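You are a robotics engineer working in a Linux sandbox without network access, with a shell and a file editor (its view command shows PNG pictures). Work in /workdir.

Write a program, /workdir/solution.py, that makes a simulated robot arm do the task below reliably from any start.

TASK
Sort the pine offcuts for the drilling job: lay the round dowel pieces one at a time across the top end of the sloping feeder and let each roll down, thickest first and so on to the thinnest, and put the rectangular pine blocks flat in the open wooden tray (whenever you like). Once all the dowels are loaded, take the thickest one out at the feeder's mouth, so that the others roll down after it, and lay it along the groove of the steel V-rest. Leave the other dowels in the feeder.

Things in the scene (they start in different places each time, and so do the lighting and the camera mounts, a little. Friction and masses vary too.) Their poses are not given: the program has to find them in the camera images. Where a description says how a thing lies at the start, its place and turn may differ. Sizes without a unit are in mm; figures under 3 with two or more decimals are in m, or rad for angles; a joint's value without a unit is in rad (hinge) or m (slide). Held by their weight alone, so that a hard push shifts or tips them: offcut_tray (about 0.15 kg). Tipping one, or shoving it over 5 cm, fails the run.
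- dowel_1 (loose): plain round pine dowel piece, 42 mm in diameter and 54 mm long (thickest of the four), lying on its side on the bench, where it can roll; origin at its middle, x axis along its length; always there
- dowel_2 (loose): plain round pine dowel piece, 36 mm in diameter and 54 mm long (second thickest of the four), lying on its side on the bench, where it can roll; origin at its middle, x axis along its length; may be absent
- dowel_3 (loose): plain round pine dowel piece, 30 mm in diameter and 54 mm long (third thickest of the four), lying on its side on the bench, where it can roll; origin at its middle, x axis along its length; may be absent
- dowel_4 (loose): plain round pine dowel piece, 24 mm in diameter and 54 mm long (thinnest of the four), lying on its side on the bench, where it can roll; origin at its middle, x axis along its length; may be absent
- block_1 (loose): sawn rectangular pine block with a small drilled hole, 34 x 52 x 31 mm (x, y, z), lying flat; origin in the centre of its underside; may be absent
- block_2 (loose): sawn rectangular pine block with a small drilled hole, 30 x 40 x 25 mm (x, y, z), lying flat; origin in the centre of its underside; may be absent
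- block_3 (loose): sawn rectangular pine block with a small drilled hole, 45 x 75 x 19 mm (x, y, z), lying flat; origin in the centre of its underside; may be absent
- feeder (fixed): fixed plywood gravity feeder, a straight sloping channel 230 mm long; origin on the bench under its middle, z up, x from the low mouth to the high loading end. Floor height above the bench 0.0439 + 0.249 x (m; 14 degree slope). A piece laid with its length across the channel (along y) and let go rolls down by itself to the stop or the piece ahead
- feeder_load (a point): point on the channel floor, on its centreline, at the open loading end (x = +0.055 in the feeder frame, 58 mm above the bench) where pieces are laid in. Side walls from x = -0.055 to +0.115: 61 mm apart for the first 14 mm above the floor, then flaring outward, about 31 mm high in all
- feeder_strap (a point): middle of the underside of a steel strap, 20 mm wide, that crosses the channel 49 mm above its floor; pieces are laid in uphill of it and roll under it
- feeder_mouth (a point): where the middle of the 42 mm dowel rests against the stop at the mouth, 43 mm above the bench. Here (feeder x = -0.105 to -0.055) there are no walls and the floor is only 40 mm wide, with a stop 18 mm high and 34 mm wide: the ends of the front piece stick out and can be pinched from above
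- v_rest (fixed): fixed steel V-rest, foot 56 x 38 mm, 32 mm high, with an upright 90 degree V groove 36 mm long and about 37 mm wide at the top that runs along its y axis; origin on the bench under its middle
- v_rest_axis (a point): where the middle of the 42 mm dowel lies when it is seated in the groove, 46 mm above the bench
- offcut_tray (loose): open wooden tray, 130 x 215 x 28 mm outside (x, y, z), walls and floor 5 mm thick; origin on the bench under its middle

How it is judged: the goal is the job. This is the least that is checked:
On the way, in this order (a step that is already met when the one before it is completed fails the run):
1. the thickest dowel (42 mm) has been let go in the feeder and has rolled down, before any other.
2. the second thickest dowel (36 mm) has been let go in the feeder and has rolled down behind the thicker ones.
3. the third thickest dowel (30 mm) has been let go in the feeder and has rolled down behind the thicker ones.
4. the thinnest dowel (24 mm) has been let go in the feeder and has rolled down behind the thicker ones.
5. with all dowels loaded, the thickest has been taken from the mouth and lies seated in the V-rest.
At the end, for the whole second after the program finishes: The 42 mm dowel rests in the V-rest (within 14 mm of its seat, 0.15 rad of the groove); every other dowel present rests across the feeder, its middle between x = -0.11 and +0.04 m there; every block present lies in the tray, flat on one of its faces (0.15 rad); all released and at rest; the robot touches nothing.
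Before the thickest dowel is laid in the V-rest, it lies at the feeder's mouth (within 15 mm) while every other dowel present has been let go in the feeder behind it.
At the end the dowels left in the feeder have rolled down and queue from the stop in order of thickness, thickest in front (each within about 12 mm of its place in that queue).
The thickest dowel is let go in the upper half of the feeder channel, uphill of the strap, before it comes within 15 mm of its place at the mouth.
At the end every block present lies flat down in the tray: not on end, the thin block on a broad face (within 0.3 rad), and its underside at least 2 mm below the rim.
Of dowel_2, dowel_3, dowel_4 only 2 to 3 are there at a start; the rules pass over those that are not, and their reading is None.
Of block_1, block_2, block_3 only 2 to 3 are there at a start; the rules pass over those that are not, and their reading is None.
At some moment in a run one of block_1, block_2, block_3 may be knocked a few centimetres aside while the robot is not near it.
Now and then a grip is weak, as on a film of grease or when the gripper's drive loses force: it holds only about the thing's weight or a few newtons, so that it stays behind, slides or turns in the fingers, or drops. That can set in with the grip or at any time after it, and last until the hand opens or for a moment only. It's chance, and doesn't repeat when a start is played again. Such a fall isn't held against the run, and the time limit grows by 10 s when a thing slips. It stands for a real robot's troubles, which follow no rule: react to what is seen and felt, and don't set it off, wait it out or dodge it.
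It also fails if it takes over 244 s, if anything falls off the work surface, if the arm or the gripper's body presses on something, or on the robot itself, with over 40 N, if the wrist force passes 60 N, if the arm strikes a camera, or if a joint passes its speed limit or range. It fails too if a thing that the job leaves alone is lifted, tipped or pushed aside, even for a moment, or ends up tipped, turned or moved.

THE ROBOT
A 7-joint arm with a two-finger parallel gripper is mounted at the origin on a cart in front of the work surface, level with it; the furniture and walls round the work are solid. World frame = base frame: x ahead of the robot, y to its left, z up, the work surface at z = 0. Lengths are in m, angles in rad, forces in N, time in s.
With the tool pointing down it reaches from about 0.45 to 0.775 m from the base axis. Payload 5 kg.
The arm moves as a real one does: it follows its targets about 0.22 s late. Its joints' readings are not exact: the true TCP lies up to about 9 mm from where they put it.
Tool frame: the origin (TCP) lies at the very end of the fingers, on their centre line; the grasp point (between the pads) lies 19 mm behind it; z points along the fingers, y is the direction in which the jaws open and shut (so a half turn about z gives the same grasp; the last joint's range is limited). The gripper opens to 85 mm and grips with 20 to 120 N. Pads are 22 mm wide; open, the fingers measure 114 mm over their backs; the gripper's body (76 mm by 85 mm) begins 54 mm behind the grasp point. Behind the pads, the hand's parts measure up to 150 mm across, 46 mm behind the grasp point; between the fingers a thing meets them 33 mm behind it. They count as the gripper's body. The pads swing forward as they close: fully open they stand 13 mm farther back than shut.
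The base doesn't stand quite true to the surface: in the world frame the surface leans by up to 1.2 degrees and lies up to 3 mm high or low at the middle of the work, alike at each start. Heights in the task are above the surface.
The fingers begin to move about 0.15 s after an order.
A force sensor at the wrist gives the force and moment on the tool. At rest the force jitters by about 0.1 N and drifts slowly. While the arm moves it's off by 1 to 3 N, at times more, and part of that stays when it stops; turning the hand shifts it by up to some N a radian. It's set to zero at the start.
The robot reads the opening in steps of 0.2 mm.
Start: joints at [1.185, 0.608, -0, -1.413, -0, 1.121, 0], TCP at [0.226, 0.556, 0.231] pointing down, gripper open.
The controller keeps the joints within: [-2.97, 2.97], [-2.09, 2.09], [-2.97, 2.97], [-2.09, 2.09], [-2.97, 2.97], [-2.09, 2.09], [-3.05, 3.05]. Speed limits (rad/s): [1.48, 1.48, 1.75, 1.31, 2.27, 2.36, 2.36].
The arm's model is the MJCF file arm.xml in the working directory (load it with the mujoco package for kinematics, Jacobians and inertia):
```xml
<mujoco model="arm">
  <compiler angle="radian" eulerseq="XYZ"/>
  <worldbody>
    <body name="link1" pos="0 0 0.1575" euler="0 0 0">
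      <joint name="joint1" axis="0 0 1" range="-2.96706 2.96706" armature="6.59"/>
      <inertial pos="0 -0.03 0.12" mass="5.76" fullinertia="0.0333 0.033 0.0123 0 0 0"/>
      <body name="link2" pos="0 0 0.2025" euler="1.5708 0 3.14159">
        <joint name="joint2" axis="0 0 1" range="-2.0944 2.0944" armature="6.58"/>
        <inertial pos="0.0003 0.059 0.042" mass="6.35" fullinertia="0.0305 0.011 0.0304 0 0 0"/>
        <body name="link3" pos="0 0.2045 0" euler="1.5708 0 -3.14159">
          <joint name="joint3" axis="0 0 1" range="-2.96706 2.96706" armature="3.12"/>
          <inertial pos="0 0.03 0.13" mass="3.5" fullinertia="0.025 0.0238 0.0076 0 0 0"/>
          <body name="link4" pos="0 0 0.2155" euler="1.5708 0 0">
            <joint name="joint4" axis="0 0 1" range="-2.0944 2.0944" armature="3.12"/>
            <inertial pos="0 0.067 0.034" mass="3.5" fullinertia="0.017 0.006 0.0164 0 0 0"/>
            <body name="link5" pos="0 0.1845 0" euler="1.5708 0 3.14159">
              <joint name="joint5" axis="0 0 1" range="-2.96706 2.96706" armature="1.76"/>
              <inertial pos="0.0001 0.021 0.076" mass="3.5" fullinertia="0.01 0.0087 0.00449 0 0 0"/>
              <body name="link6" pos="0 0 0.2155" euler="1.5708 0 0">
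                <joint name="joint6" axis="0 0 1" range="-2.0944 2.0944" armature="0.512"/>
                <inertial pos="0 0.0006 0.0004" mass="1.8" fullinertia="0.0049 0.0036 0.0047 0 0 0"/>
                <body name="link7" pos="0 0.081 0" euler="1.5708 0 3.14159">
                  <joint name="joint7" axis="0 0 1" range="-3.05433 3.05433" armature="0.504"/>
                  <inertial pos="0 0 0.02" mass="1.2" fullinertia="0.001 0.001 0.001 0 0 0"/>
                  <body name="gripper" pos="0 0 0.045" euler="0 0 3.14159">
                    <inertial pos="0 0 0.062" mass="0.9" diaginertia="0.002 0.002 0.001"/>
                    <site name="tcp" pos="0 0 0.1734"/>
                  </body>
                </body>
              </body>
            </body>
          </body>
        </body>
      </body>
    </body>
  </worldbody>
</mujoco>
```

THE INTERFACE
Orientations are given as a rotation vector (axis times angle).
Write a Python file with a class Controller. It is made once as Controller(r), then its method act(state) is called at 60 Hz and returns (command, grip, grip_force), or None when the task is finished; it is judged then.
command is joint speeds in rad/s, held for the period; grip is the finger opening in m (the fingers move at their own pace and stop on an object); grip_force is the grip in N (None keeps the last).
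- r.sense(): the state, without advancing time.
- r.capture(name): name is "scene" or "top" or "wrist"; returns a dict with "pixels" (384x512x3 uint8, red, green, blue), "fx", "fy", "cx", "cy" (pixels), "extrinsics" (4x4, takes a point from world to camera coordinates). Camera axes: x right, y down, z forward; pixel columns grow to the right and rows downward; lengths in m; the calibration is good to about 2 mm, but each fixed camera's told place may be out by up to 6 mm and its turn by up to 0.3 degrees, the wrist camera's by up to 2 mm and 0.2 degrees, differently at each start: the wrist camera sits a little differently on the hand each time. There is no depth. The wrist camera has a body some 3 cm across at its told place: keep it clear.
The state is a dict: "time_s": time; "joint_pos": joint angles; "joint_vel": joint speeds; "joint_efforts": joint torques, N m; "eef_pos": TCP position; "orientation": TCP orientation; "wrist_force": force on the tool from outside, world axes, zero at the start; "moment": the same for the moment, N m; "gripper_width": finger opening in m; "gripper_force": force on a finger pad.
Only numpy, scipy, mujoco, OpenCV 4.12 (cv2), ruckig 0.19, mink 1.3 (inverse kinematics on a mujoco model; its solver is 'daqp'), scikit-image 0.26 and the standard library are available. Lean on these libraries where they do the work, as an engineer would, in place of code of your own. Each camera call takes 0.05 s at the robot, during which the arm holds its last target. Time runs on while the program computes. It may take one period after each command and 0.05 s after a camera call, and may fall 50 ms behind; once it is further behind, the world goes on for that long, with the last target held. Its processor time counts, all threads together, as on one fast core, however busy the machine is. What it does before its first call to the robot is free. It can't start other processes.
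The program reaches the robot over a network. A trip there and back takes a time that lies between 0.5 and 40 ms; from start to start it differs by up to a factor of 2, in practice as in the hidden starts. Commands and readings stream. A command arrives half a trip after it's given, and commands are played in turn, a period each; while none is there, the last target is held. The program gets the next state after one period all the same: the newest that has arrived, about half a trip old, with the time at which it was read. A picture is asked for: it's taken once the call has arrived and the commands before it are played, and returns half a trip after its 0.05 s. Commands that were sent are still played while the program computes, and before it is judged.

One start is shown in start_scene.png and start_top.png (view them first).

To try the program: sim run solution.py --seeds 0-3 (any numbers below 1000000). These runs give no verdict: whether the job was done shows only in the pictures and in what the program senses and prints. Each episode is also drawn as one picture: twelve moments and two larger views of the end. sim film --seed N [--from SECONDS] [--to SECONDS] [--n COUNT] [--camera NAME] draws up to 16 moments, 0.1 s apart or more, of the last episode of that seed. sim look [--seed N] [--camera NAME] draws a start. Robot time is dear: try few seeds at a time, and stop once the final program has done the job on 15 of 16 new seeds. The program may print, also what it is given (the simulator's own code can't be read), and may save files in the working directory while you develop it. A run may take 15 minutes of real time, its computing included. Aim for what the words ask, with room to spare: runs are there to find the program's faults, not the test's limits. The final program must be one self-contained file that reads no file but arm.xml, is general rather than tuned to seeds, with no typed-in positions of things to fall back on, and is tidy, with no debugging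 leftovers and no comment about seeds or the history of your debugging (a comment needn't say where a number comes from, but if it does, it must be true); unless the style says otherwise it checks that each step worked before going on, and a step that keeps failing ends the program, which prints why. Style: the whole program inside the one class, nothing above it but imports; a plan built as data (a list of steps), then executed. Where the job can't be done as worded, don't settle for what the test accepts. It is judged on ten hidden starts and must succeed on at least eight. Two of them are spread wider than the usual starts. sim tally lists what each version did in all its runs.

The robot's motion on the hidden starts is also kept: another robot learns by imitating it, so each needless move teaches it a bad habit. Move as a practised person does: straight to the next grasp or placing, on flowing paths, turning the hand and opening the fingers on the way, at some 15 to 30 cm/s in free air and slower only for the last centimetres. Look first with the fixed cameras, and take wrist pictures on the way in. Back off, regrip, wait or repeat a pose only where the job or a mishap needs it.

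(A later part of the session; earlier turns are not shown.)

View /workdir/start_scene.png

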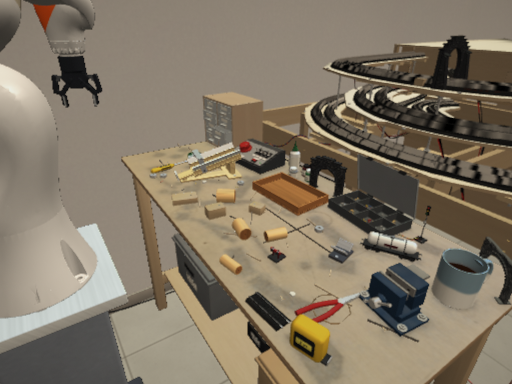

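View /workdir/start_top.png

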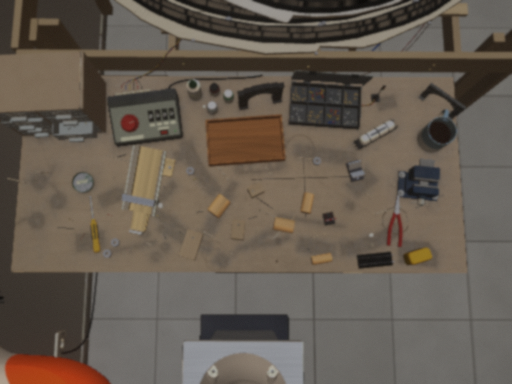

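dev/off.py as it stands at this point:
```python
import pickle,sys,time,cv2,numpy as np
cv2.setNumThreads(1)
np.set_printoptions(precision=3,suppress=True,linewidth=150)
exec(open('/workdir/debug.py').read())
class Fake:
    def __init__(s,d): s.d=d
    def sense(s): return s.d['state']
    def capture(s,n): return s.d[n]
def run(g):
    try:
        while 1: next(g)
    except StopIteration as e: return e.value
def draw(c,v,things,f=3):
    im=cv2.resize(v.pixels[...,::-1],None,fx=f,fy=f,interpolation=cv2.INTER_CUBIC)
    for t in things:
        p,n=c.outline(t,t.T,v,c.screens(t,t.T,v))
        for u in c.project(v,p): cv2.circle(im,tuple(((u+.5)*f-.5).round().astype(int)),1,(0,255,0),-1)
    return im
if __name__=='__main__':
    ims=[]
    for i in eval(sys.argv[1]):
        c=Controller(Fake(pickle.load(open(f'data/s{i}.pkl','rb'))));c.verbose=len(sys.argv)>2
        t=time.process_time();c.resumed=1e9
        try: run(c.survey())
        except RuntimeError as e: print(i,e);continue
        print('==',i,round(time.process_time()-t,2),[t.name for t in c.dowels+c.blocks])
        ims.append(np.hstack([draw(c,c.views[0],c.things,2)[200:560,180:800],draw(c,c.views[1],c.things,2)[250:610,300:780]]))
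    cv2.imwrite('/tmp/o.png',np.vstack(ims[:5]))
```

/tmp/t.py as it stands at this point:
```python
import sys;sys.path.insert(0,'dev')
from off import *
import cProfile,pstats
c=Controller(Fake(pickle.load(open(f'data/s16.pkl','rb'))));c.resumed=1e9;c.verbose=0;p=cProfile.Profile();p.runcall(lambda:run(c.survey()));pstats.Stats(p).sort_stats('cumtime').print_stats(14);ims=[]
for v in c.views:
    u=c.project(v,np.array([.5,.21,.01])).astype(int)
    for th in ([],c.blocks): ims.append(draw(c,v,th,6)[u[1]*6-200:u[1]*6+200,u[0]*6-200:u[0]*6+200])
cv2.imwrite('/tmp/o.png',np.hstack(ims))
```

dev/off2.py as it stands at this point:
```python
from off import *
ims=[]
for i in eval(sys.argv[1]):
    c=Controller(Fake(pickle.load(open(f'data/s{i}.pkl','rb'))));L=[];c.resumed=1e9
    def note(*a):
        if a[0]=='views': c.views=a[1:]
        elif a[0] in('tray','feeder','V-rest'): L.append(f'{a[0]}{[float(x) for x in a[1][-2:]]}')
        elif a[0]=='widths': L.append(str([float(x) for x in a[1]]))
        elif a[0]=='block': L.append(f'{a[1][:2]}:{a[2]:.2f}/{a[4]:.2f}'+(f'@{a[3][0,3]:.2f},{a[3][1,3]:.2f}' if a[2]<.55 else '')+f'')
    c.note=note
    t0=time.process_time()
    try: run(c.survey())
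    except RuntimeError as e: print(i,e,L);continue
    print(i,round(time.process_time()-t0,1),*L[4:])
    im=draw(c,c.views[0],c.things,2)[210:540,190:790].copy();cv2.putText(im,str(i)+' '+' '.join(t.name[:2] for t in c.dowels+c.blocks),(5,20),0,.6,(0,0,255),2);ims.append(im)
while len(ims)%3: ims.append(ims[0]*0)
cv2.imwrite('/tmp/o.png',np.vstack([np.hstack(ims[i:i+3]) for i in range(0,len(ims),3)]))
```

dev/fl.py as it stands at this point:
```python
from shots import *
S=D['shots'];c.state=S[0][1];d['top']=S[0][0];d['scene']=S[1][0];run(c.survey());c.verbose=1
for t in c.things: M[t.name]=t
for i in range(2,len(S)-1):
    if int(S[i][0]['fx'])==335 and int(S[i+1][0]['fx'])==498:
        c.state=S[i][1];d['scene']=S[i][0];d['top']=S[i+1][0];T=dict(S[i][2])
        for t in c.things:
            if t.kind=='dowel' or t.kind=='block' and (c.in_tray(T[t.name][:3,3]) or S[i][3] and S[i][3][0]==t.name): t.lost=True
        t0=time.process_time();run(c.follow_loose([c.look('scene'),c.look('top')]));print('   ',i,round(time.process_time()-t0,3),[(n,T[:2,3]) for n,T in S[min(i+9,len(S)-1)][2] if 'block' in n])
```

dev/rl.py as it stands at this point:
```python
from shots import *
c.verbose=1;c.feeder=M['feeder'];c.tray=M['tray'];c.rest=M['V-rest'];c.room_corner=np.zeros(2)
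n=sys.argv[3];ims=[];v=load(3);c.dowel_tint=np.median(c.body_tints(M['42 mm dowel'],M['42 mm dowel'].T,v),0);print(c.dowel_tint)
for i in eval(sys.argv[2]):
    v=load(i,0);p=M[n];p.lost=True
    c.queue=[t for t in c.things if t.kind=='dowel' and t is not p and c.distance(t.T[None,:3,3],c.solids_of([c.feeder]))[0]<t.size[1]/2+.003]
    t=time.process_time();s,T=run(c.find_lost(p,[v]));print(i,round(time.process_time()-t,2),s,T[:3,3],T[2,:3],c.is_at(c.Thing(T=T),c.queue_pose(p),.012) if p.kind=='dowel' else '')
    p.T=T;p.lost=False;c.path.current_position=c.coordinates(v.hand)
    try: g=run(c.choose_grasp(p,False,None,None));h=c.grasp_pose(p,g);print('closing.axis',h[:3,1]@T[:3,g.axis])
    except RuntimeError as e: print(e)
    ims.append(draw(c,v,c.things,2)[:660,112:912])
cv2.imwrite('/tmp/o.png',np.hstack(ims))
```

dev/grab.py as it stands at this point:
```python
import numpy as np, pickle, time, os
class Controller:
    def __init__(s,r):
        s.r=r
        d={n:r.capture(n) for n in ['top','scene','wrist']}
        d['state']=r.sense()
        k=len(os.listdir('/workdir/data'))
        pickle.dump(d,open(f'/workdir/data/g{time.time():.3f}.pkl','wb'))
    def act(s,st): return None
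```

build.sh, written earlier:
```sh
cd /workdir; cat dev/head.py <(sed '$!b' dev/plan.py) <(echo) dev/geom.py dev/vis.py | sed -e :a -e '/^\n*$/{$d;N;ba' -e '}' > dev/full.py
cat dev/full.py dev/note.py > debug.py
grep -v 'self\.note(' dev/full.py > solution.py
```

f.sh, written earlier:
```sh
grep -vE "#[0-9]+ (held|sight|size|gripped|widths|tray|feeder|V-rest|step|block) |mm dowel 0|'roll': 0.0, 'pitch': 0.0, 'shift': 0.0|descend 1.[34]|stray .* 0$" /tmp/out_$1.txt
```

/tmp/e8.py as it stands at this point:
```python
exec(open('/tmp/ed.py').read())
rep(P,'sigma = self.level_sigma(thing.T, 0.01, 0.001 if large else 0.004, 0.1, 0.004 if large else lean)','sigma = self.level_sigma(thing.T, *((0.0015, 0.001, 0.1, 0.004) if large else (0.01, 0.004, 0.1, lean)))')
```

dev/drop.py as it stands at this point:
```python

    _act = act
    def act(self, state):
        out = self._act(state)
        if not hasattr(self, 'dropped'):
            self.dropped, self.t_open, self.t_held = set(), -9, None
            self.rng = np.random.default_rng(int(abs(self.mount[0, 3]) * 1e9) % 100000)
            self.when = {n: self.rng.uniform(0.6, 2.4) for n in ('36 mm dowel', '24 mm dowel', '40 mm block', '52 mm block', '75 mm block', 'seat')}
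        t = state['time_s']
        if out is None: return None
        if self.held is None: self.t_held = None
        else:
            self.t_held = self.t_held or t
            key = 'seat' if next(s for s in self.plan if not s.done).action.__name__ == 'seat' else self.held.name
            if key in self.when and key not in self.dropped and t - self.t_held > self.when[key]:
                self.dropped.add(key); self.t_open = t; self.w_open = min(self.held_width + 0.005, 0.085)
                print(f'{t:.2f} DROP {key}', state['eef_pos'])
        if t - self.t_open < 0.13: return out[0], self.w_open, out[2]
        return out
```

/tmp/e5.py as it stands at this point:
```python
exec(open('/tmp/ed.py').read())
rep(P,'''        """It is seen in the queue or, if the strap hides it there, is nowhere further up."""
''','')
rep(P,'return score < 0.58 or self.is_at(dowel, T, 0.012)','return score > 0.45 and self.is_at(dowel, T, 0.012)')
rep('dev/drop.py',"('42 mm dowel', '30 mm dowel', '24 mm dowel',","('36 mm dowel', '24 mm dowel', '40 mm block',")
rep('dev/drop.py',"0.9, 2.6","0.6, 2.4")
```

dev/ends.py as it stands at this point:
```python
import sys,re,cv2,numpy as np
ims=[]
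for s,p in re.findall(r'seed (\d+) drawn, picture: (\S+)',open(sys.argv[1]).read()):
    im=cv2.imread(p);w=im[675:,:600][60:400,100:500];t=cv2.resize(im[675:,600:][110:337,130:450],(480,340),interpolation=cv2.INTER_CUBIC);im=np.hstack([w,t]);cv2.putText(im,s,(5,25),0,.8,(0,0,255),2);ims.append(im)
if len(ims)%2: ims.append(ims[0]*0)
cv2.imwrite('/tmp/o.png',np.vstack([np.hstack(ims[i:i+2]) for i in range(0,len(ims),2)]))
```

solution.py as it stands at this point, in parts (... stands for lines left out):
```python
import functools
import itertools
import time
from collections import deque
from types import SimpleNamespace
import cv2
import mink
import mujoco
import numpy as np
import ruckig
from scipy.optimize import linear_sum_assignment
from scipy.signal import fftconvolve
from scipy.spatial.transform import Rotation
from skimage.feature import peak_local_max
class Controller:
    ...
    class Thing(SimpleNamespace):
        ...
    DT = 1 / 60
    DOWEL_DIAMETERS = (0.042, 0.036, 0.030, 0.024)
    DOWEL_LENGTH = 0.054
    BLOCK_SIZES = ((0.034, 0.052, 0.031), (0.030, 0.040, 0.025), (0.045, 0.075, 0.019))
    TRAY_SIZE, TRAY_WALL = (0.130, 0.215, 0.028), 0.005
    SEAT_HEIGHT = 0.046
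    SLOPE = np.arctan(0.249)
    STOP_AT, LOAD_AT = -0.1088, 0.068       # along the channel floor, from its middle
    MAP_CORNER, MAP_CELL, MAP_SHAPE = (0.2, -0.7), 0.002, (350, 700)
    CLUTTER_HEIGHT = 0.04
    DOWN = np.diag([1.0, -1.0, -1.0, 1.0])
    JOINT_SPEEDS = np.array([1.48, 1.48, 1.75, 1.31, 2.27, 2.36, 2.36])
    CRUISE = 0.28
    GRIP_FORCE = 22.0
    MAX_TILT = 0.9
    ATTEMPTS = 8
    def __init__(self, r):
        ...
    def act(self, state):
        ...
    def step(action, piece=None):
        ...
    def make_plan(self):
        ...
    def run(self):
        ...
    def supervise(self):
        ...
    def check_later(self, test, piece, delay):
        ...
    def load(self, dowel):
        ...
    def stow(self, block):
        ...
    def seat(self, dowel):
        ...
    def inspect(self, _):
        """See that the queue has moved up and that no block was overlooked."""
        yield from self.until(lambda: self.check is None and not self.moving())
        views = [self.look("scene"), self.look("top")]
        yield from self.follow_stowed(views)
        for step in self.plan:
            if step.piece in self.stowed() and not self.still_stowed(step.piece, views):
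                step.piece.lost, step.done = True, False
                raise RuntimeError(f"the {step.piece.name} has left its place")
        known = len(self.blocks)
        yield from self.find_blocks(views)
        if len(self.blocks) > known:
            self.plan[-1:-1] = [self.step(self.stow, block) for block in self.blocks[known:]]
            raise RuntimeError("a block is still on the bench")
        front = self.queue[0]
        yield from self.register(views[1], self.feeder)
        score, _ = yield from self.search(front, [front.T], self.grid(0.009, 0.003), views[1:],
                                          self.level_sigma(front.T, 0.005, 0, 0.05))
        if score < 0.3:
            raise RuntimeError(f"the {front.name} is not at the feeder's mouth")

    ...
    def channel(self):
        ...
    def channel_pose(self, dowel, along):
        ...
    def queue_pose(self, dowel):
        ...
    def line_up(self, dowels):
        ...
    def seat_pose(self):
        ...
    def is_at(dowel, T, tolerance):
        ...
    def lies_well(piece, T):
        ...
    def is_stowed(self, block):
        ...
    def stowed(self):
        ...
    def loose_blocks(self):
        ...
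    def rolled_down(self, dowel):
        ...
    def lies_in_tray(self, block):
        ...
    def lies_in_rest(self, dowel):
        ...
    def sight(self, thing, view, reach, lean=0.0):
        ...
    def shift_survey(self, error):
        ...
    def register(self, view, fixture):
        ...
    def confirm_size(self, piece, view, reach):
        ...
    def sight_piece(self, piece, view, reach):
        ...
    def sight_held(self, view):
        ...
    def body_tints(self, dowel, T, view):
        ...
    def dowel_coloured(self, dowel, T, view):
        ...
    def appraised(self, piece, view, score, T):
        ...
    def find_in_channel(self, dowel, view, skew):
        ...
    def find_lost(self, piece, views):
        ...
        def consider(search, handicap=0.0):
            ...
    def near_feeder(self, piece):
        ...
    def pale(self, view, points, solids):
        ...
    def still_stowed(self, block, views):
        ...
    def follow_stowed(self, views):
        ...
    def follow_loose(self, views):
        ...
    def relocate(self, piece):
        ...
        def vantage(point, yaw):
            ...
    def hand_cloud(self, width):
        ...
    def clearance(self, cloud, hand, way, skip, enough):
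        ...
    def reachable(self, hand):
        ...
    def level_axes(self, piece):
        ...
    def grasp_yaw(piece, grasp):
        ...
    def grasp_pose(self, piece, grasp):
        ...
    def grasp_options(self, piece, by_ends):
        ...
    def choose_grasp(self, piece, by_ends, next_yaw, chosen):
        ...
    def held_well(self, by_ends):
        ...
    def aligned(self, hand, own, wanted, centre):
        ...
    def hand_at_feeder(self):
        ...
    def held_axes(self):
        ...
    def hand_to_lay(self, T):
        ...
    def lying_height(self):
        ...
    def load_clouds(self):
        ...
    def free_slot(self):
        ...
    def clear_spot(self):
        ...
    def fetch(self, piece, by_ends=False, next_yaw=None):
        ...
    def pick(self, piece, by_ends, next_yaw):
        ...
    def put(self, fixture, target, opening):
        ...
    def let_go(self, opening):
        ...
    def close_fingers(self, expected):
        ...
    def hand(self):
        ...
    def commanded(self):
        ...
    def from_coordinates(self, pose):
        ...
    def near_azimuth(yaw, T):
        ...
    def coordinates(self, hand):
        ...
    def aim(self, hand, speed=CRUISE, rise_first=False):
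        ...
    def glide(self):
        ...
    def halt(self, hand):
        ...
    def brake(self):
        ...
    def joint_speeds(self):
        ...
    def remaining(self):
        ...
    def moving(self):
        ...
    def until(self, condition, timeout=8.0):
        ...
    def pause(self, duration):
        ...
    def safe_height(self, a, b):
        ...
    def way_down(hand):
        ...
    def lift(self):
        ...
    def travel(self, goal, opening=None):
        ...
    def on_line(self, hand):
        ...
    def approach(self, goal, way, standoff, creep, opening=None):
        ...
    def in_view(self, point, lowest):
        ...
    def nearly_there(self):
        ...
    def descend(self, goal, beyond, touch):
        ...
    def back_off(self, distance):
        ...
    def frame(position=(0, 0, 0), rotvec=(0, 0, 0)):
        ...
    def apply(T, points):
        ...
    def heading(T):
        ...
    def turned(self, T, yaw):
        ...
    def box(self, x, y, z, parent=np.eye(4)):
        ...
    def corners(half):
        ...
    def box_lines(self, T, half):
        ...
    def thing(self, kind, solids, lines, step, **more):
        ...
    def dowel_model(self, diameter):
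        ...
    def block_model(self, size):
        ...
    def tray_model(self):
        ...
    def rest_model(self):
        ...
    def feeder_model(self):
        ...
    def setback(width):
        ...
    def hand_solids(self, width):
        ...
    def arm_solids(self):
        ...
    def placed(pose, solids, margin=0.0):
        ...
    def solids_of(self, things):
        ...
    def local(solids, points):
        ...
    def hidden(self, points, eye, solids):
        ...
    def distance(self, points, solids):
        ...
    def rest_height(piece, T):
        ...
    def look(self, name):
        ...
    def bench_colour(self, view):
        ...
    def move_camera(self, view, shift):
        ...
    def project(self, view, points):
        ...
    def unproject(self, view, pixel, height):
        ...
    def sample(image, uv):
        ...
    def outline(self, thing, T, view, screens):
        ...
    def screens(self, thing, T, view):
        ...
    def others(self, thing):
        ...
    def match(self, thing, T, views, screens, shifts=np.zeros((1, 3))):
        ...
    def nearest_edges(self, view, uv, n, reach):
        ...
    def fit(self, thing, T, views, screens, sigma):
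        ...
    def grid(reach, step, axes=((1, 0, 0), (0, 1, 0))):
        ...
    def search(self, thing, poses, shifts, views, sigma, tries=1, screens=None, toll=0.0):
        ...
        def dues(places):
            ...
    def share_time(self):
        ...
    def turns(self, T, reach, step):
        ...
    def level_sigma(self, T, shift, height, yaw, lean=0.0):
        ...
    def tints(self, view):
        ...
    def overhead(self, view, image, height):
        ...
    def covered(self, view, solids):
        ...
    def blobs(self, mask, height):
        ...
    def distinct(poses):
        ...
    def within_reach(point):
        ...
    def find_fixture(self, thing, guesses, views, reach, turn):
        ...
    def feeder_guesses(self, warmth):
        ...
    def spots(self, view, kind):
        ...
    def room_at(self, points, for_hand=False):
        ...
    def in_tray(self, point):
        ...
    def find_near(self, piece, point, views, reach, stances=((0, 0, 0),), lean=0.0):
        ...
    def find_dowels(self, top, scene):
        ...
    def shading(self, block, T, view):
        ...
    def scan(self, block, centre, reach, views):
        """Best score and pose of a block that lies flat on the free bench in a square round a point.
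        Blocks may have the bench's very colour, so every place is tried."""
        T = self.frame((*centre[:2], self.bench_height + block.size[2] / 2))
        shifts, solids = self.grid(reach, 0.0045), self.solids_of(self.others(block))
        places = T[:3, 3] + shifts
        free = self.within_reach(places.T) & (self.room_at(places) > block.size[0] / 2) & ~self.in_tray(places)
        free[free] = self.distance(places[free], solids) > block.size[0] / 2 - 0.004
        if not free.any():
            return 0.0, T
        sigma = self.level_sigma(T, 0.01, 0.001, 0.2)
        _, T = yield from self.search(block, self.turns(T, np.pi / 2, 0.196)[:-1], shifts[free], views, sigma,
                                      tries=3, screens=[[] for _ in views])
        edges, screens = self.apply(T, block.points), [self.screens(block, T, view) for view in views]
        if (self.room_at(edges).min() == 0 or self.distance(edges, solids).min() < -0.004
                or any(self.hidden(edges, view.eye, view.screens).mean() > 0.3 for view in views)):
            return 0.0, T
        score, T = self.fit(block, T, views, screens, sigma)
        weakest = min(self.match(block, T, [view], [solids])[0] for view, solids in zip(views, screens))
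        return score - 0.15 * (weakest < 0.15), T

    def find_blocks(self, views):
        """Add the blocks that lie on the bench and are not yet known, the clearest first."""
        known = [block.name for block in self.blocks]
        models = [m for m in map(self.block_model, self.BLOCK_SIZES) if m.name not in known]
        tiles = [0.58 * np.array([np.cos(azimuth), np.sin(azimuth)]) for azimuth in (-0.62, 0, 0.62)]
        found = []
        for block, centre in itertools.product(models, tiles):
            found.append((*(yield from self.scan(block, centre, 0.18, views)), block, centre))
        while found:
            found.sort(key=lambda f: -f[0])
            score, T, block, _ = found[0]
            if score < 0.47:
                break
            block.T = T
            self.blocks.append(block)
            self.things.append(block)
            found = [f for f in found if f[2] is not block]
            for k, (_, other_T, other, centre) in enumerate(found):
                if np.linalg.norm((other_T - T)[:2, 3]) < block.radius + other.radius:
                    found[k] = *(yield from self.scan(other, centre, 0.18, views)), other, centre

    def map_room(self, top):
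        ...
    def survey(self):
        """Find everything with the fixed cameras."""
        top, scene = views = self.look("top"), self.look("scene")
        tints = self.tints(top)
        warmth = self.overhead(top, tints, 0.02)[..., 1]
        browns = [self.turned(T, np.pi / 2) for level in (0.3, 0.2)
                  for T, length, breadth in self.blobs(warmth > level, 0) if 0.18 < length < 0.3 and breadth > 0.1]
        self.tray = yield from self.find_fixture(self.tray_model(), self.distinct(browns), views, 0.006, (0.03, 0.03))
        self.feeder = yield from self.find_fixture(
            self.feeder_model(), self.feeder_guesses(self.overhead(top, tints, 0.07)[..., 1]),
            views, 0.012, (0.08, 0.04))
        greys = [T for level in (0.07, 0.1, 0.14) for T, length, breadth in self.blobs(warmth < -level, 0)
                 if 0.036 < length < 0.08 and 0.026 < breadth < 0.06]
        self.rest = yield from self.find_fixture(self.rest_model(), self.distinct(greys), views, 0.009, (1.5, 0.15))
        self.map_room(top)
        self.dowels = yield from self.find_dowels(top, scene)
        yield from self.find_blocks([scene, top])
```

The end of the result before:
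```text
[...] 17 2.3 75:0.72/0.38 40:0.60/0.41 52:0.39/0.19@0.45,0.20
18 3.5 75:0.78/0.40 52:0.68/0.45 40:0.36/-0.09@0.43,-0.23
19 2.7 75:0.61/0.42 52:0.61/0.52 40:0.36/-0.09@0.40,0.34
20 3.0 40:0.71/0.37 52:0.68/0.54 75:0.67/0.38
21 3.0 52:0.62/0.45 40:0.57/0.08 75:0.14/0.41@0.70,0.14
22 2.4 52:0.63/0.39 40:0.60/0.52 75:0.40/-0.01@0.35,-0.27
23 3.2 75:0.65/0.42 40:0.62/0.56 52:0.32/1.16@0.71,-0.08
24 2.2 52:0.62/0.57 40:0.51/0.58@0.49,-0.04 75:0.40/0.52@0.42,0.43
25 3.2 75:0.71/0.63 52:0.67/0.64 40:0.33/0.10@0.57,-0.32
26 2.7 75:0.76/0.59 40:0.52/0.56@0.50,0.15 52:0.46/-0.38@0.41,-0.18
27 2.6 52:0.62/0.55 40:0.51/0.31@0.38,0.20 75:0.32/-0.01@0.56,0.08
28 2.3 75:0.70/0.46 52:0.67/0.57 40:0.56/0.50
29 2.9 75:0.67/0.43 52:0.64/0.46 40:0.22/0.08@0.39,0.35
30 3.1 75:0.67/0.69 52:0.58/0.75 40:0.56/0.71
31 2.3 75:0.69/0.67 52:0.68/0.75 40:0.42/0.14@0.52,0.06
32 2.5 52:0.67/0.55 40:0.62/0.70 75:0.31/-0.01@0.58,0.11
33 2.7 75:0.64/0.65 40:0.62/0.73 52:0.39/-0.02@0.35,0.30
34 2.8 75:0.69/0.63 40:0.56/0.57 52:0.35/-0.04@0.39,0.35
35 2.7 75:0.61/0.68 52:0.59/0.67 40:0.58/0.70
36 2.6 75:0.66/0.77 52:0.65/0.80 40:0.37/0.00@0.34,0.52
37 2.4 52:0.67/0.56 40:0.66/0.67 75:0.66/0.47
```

```bash
cd /workdir && cat > /tmp/t.py <<'E'
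import sys;sys.path.insert(0,'dev')
from off import *
for i in eval(sys.argv[1]):
    c=Controller(Fake(pickle.load(open(f'data/s{i}.pkl','rb'))));c.resumed=1e9;L=[];V=[];lk=c.look
    c.look=lambda n:(V.append(lk(n)),V[-1])[1]
    def note(*a):
        if a[0]=='block' and .36<a[2]<.58:
            b=c.block_model([s for s in c.BLOCK_SIZES if f'{s[1]*1000:.0f}'==a[1][:2]][0]);T=a[3]
            L.append(f"{a[1][:2]} {a[2]:.2f} sh{a[4]:.2f} "+' '.join(f"{v.name}{c.match(b,T,[v],[c.screens(b,T,v)])[0]:.2f}({len(c.outline(b,T,v,c.screens(b,T,v))[0])}/{len(c.outline(b,T,v,[])[0])})" for v in V))
    c.note=note;run(c.survey())
    for l in L: print(i,l)
E
export OMP_NUM_THREADS=1 OPENBLAS_NUM_THREADS=1; python /tmp/t.py "range(38)" | sort -k3
```

```text
19 40 0.36 sh-0.09 top0.32(42/42) scene0.31(57/57)
10 52 0.36 sh-0.10 top0.27(41/51) scene0.23(69/69)
14 40 0.36 sh-0.27 top0.18(34/42) scene0.27(57/57)
36 40 0.37 sh0.00 top0.35(58/58) scene0.17(57/57)
1 52 0.38 sh-0.05 top0.20(51/51) scene0.38(69/69)
13 75 0.38 sh0.06 top0.40(72/72) scene0.43(84/84)
33 52 0.39 sh-0.02 top0.35(51/51) scene0.27(69/69)
17 52 0.39 sh0.19 top0.28(43/51) scene0.37(56/69)
6 75 0.39 sh0.45 top0.40(84/84) scene0.27(84/84)
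22 75 0.40 sh-0.01 top0.40(72/72) scene0.22(84/84)
24 75 0.40 sh0.52 top0.35(84/84) scene0.25(84/84)
0 40 0.41 sh-0.48 top0.35(42/42) scene0.37(57/57)
31 40 0.42 sh0.14 top0.26(40/42) scene0.28(58/58)
9 40 0.45 sh0.16 top0.41(42/42) scene0.43(49/57)
26 52 0.46 sh-0.38 top0.43(51/51) scene0.36(69/69)
27 40 0.51 sh0.31 top0.58(42/42) scene0.37(57/57)
24 40 0.51 sh0.58 top0.45(42/42) scene0.49(57/57)
26 40 0.52 sh0.56 top0.51(42/42) scene0.45(57/57)
16 40 0.54 sh0.35 top0.24(33/42) scene0.57(31/57)
11 40 0.55 sh0.53 top0.46(42/42) scene0.56(57/57)
1 40 0.55 sh0.55 top0.54(42/42) scene0.56(57/57)
10 40 0.56 sh0.36 top0.40(42/42) scene0.57(57/57)
28 40 0.56 sh0.50 top0.59(42/42) scene0.50(57/57)
34 40 0.56 sh0.57 top0.56(42/42) scene0.51(57/57)
2 40 0.56 sh0.62 top0.48(42/42) scene0.54(57/57)
30 40 0.56 sh0.71 top0.44(42/42) scene0.60(57/57)
15 40 0.56 sh0.77 top0.56(42/42) scene0.61(45/57)
21 40 0.57 sh0.08 top0.54(42/42) scene0.51(53/53)
7 40 0.57 sh0.53 top0.49(43/43) scene0.56(58/58)
3 40 0.57 sh0.64 top0.50(37/37) scene0.54(57/57)
30 52 0.58 sh0.75 top0.59(51/51) scene0.54(69/69)
```

```bash
cd /workdir && cat > /tmp/e23.py <<'E'
exec(open('/tmp/ed.py').read())
rep(V,'        return score - 0.15 * (weakest < 0.15), T','        return (score + weakest) / 2 + 0.1 * np.clip(self.shading(block, T, views[0]), -0.4, 0.4), T')
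rep(V,'''        weakest = min(self.match(block, T, [view], [solids])[0] for view, solids in zip(views, screens))''','''        weakest = min(self.match(block, T, [view], [near])[0] for view, near in zip(views, screens))''')
rep(V,'''    def find_blocks(self, views):
        """Add the blocks that lie on the bench and are not yet known, the clearest first."""''','''    def find_blocks(self, views, least):
        """Add the blocks on the bench that are not yet known and score this much, the clearest first.
        There are never fewer than two."""''')
rep(V,'if score < 0.47:','if score < (least if len(self.blocks) >= 2 else 0.3):')
rep(V,'self.find_blocks([scene, top])','self.find_blocks([scene, top], 0.445)')
rep(P,'self.find_blocks(views)','self.find_blocks(views, 0.48)')
E
python /tmp/e23.py; bash dev/build.sh; export OMP_NUM_THREADS=1 OPENBLAS_NUM_THREADS=1; python dev/off2.py "range(38)" | sed -E 's/\/-?[0-9.]+//g; s/@[-0-9.,]+//g' | paste - - ; for s in 7 11 12 13 103 104 105; do python dev/fl.py data/r$s.pkl 2>&1| grep -E -m2 "knocked|Error"; done; python dev/rl.py data/r13.pkl 39, "52 mm block" 2>&1 | grep -v -i warn | tail -3;  python dev/rl.py data/r11.pkl 24, "40 mm block" 2>&1| tail -3; python dev/rl.py data/r12.pkl 30, "75 mm block" 2>&1| tail -3
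```

```text
0 2.7 75:0.73 52:0.71 40:0.34	1 2.3 75:0.70 40:0.58 52:0.32
2 1.8 75:0.76 52:0.71 40:0.56	3 1.7 52:0.72 40:0.57 75:0.09
4 1.4 75:0.74 52:0.72 40:0.62	5 1.7 52:0.73 40:0.67 75:0.29
6 1.8 52:0.74 40:0.68 75:0.39	7 1.9 75:0.75 52:0.65 40:0.57
8 2.4 75:0.67 52:0.64 40:0.27	9 2.4 52:0.74 75:0.71 40:0.44
10 2.0 75:0.70 40:0.52 52:0.30	11 1.8 52:0.66 40:0.55 75:0.26
12 1.5 75:0.72 40:0.66 52:0.61	13 1.8 40:0.73 52:0.71 75:0.40
14 2.2 52:0.78 75:0.76 40:0.30	15 2.3 75:0.77 52:0.72 40:0.55
16 2.8 75:0.74 52:0.70 40:0.42	17 3.3 75:0.76 40:0.61 52:0.35
18 3.4 75:0.82 52:0.70 40:0.27	19 3.7 75:0.64 52:0.63 40:0.33
20 3.8 40:0.72 75:0.71 52:0.70	21 3.9 52:0.62 40:0.55 75:0.26
22 3.9 52:0.66 40:0.64 75:0.35	23 3.1 75:0.67 40:0.64 52:0.30
24 2.4 52:0.62 40:0.52 75:0.36	25 2.3 75:0.73 52:0.68 40:0.29
26 2.4 75:0.77 40:0.52 52:0.37	27 3.3 52:0.64 40:0.47 75:0.28
28 3.5 75:0.74 52:0.67 40:0.57	29 3.2 75:0.71 52:0.65 40:0.26
30 1.9 75:0.70 52:0.60 40:0.54	31 2.6 75:0.72 52:0.71 40:0.35
32 2.6 52:0.70 40:0.64 75:0.28	33 3.1 40:0.64 75:0.64 52:0.32
34 2.8 75:0.74 40:0.58 52:0.31	35 1.9 75:0.66 52:0.62 40:0.60
36 3.0 75:0.69 52:0.68 40:0.27	37 3.4 75:0.69 40:0.69 52:0.67
33.47 #3 knocked 0.6564 [ 0.524 -0.247  0.012]
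33.12 #3 knocked 0.6215 [ 0.563 -0.073  0.012]
45.10 #3 knocked 0.5962 [0.567 0.171 0.015]
50.41 #3 knocked 0.6877 [0.514 0.121 0.015]
26.66 #7 knocked 0.4978 [0.58  0.167 0.012]
34.28 #9 knocked 0.4973 [0.58  0.167 0.012]
25.35 #7 knocked 0.4127 [0.542 0.017 0.014]
32.53 #9 knocked 0.6254 [0.552 0.01  0.015]
30.49 #9 knocked 0.7016 [ 0.488 -0.041  0.014]
39 0.18 0.850603802768437 [0.544 0.092 0.016] [ 0. -0.  1.] 
55.25 #1 grasp {'axis': 0.0, 'turn': 1.571, 'roll': 0.0, 'pitch': 0.0, 'shift': 0.017, 'width': 0.034, 'opening': 0.056} 0.0081
closing.axis 0.9999999999999998
24 1.86 0.6891673326391727 [ 0.575 -0.073  0.012] [0. 0. 1.] 
33.12 #1 grasp {'axis': 0.0, 'turn': -1.571, 'roll': 0.0, 'pitch': 0.0, 'shift': 0.0, 'width': 0.03, 'opening': 0.052} 0.021
closing.axis -0.9999999999999999
30 1.99 0.7056549896383588 [0.563 0.029 0.023] [-0.002  0.403  0.915] 
45.10 #1 grasp {'axis': 0.0, 'turn': 1.571, 'roll': 0.0, 'pitch': 0.0, 'shift': 0.0, 'width': 0.045, 'opening': 0.067} 0.0262
closing.axis 0.9999975463630494
```

```bash
cd /workdir && awk 'length>120' solution.py; md5sum solution.py; cat > dev/ends.py <<'E'
import sys,re,cv2,subprocess,numpy as np
ims=[]
for s,p in re.findall(r'seed (\d+) drawn, picture: (\S+)',open(sys.argv[1]).read()):
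    st=cv2.imread(re.search(r'/\S+\.png',subprocess.run(f'sim look --seed {s} --camera top',shell=True,capture_output=True,text=True).stdout)[0]);st=cv2.resize(st,(600,450),interpolation=cv2.INTER_AREA)
    z=lambda t:cv2.resize(t[110:337,110:490],(570,340),interpolation=cv2.INTER_CUBIC)
    im=cv2.imread(p);im=np.hstack([z(st),z(im[675:,600:]),im[675:,:600][60:400,100:500]]);cv2.putText(im,s,(5,25),0,.8,(0,0,255),2);ims.append(im)
cv2.imwrite('/tmp/o.png',np.vstack(ims))
E
sim run solution.py --seeds 130-134 2>&1 | tee /tmp/f3.txt | grep -vE "drawn|printed"; python dev/ends.py /tmp/f3.txt
```

View /tmp/o.png

```text
48e43f9b01648bb0b1baf66a18068856  solution.py
seed 130: ran (69.25 s, 0.87 s of it while the program computed)
  peaks (forces smoothed over 0.04 s; joint_speed as a share of its limit): {'wrist_N': 30.28, 'joint_speed': 0.75}
    Done
seed 131: ran (54.19 s, 1.07 s of it while the program computed)
  peaks (forces smoothed over 0.04 s; joint_speed as a share of its limit): {'wrist_N': 22.55, 'joint_speed': 0.74}
    Done
seed 132: ran (36.12 s, 5.5 s of it while the program computed)
  peaks (forces smoothed over 0.04 s; joint_speed as a share of its limit): {'wrist_N': 25.88, 'joint_speed': 0.74}
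    10.6 s, load: there is no room to grasp the 36 mm dowel
    13.6 s, load: there is no room to grasp the 36 mm dowel
    17.2 s, load: there is no room to grasp the 36 mm dowel
    20.6 s, load: there is no room to grasp the 36 mm dowel
    24.0 s, load: there is no room to grasp the 36 mm dowel
    27.4 s, load: there is no room to grasp the 36 mm dowel
    31.0 s, load: there is no room to grasp the 36 mm dowel
    34.3 s, load: there is no room to grasp the 36 mm dowel
    Stopped: this step keeps failing
seed 133: ran (57.56 s, 0.84 s of it while the program computed)
  peaks (forces smoothed over 0.04 s; joint_speed as a share of its limit): {'wrist_N': 27.06, 'joint_speed': 0.75}
    Done
seed 134: ran (66.03 s, 0.81 s of it while the program computed)
  peaks (forces smoothed over 0.04 s; joint_speed as a share of its limit): {'wrist_N': 26.11, 'joint_speed': 0.74}
    Done
5 run
```

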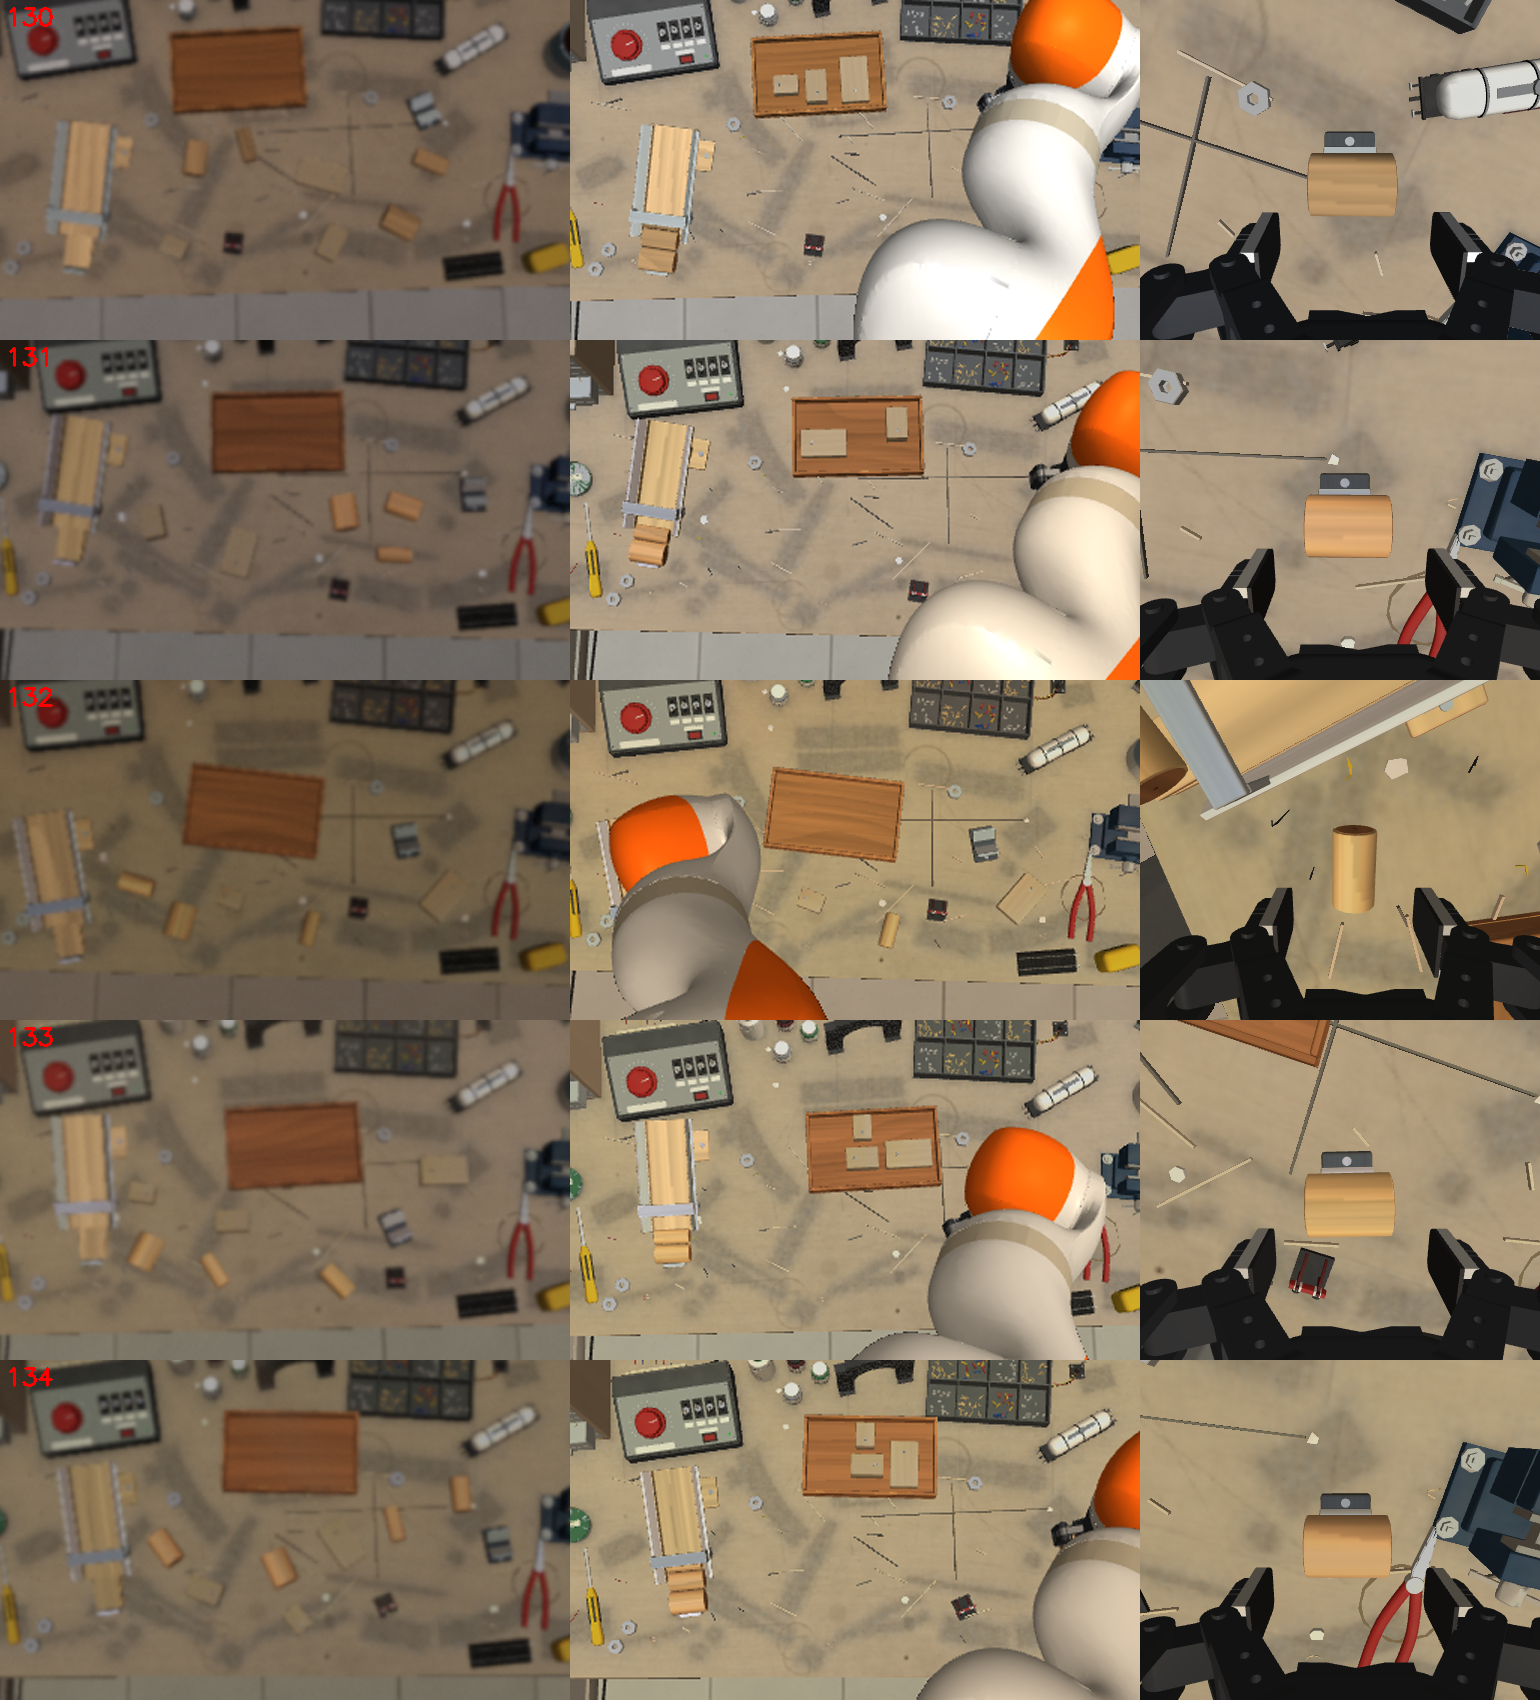

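```bash
cd /workdir && export OMP_NUM_THREADS=1; sim run dev/grab.py --seeds 132 >/dev/null; mv data/g*.pkl data/s38.pkl; python dev/off.py 38, v; python dev/off3.py 38,; cat > /tmp/t.py <<'E'
import sys;sys.path.insert(0,'dev')
from off import *
c=Controller(Fake(pickle.load(open(f'data/s38.pkl','rb'))));c.resumed=1e9;c.verbose=0;run(c.survey())
top,scene=c.views;t=c.overhead(top,c.tints(top),.02)[::-1,::-1]
g=lambda m:cv2.cvtColor(np.clip(m,0,255).astype(np.uint8),cv2.COLOR_GRAY2BGR)
a=np.hstack([g(c.room[0][::-1,::-1]*5000),g(t[...,1]*400+128)]);b=np.hstack([g(t[...,0]*200+128),g(t[...,2]*800+128)])
cv2.imwrite('/tmp/o.png',np.vstack([draw(c,top,c.things,3)[300:900,100:1500],a,b]))
E
python /tmp/t.py
```

View /tmp/o.png

```text
0.15 #1 tray [0.54] [ 0.596 -0.01   0.   ]
0.15 #1 feeder [0.62, 0.62] [0.462 0.286 0.   ]
0.15 #1 V-rest [0.13, 0.19, 0.29, 0.32, 0.55] [ 0.559 -0.255 -0.   ]
0.15 #1 widths [25.0, 30.0, 41.0, 23.0]
0.15 #1 42 mm dowel 0 [ 0.007 -0.001]
0.15 #1 36 mm dowel 0 [0.014 0.012]
0.15 #1 30 mm dowel 0 [ 0.026 -0.007]
0.15 #1 24 mm dowel 0 [0.006 0.001]
0.15 #1 block 40 mm block 0.5677 [0.46  0.022 0.012] 0.2896
0.15 #1 block 75 mm block 0.387 [0.357 0.461 0.009] 0.1893
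0.15 #1 block 52 mm block 0.2991 [0.352 0.371 0.016] -0.0116
== 38 3.19 ['42 mm dowel', '36 mm dowel', '30 mm dowel', '24 mm dowel', '40 mm block', '75 mm block']
38 []
```

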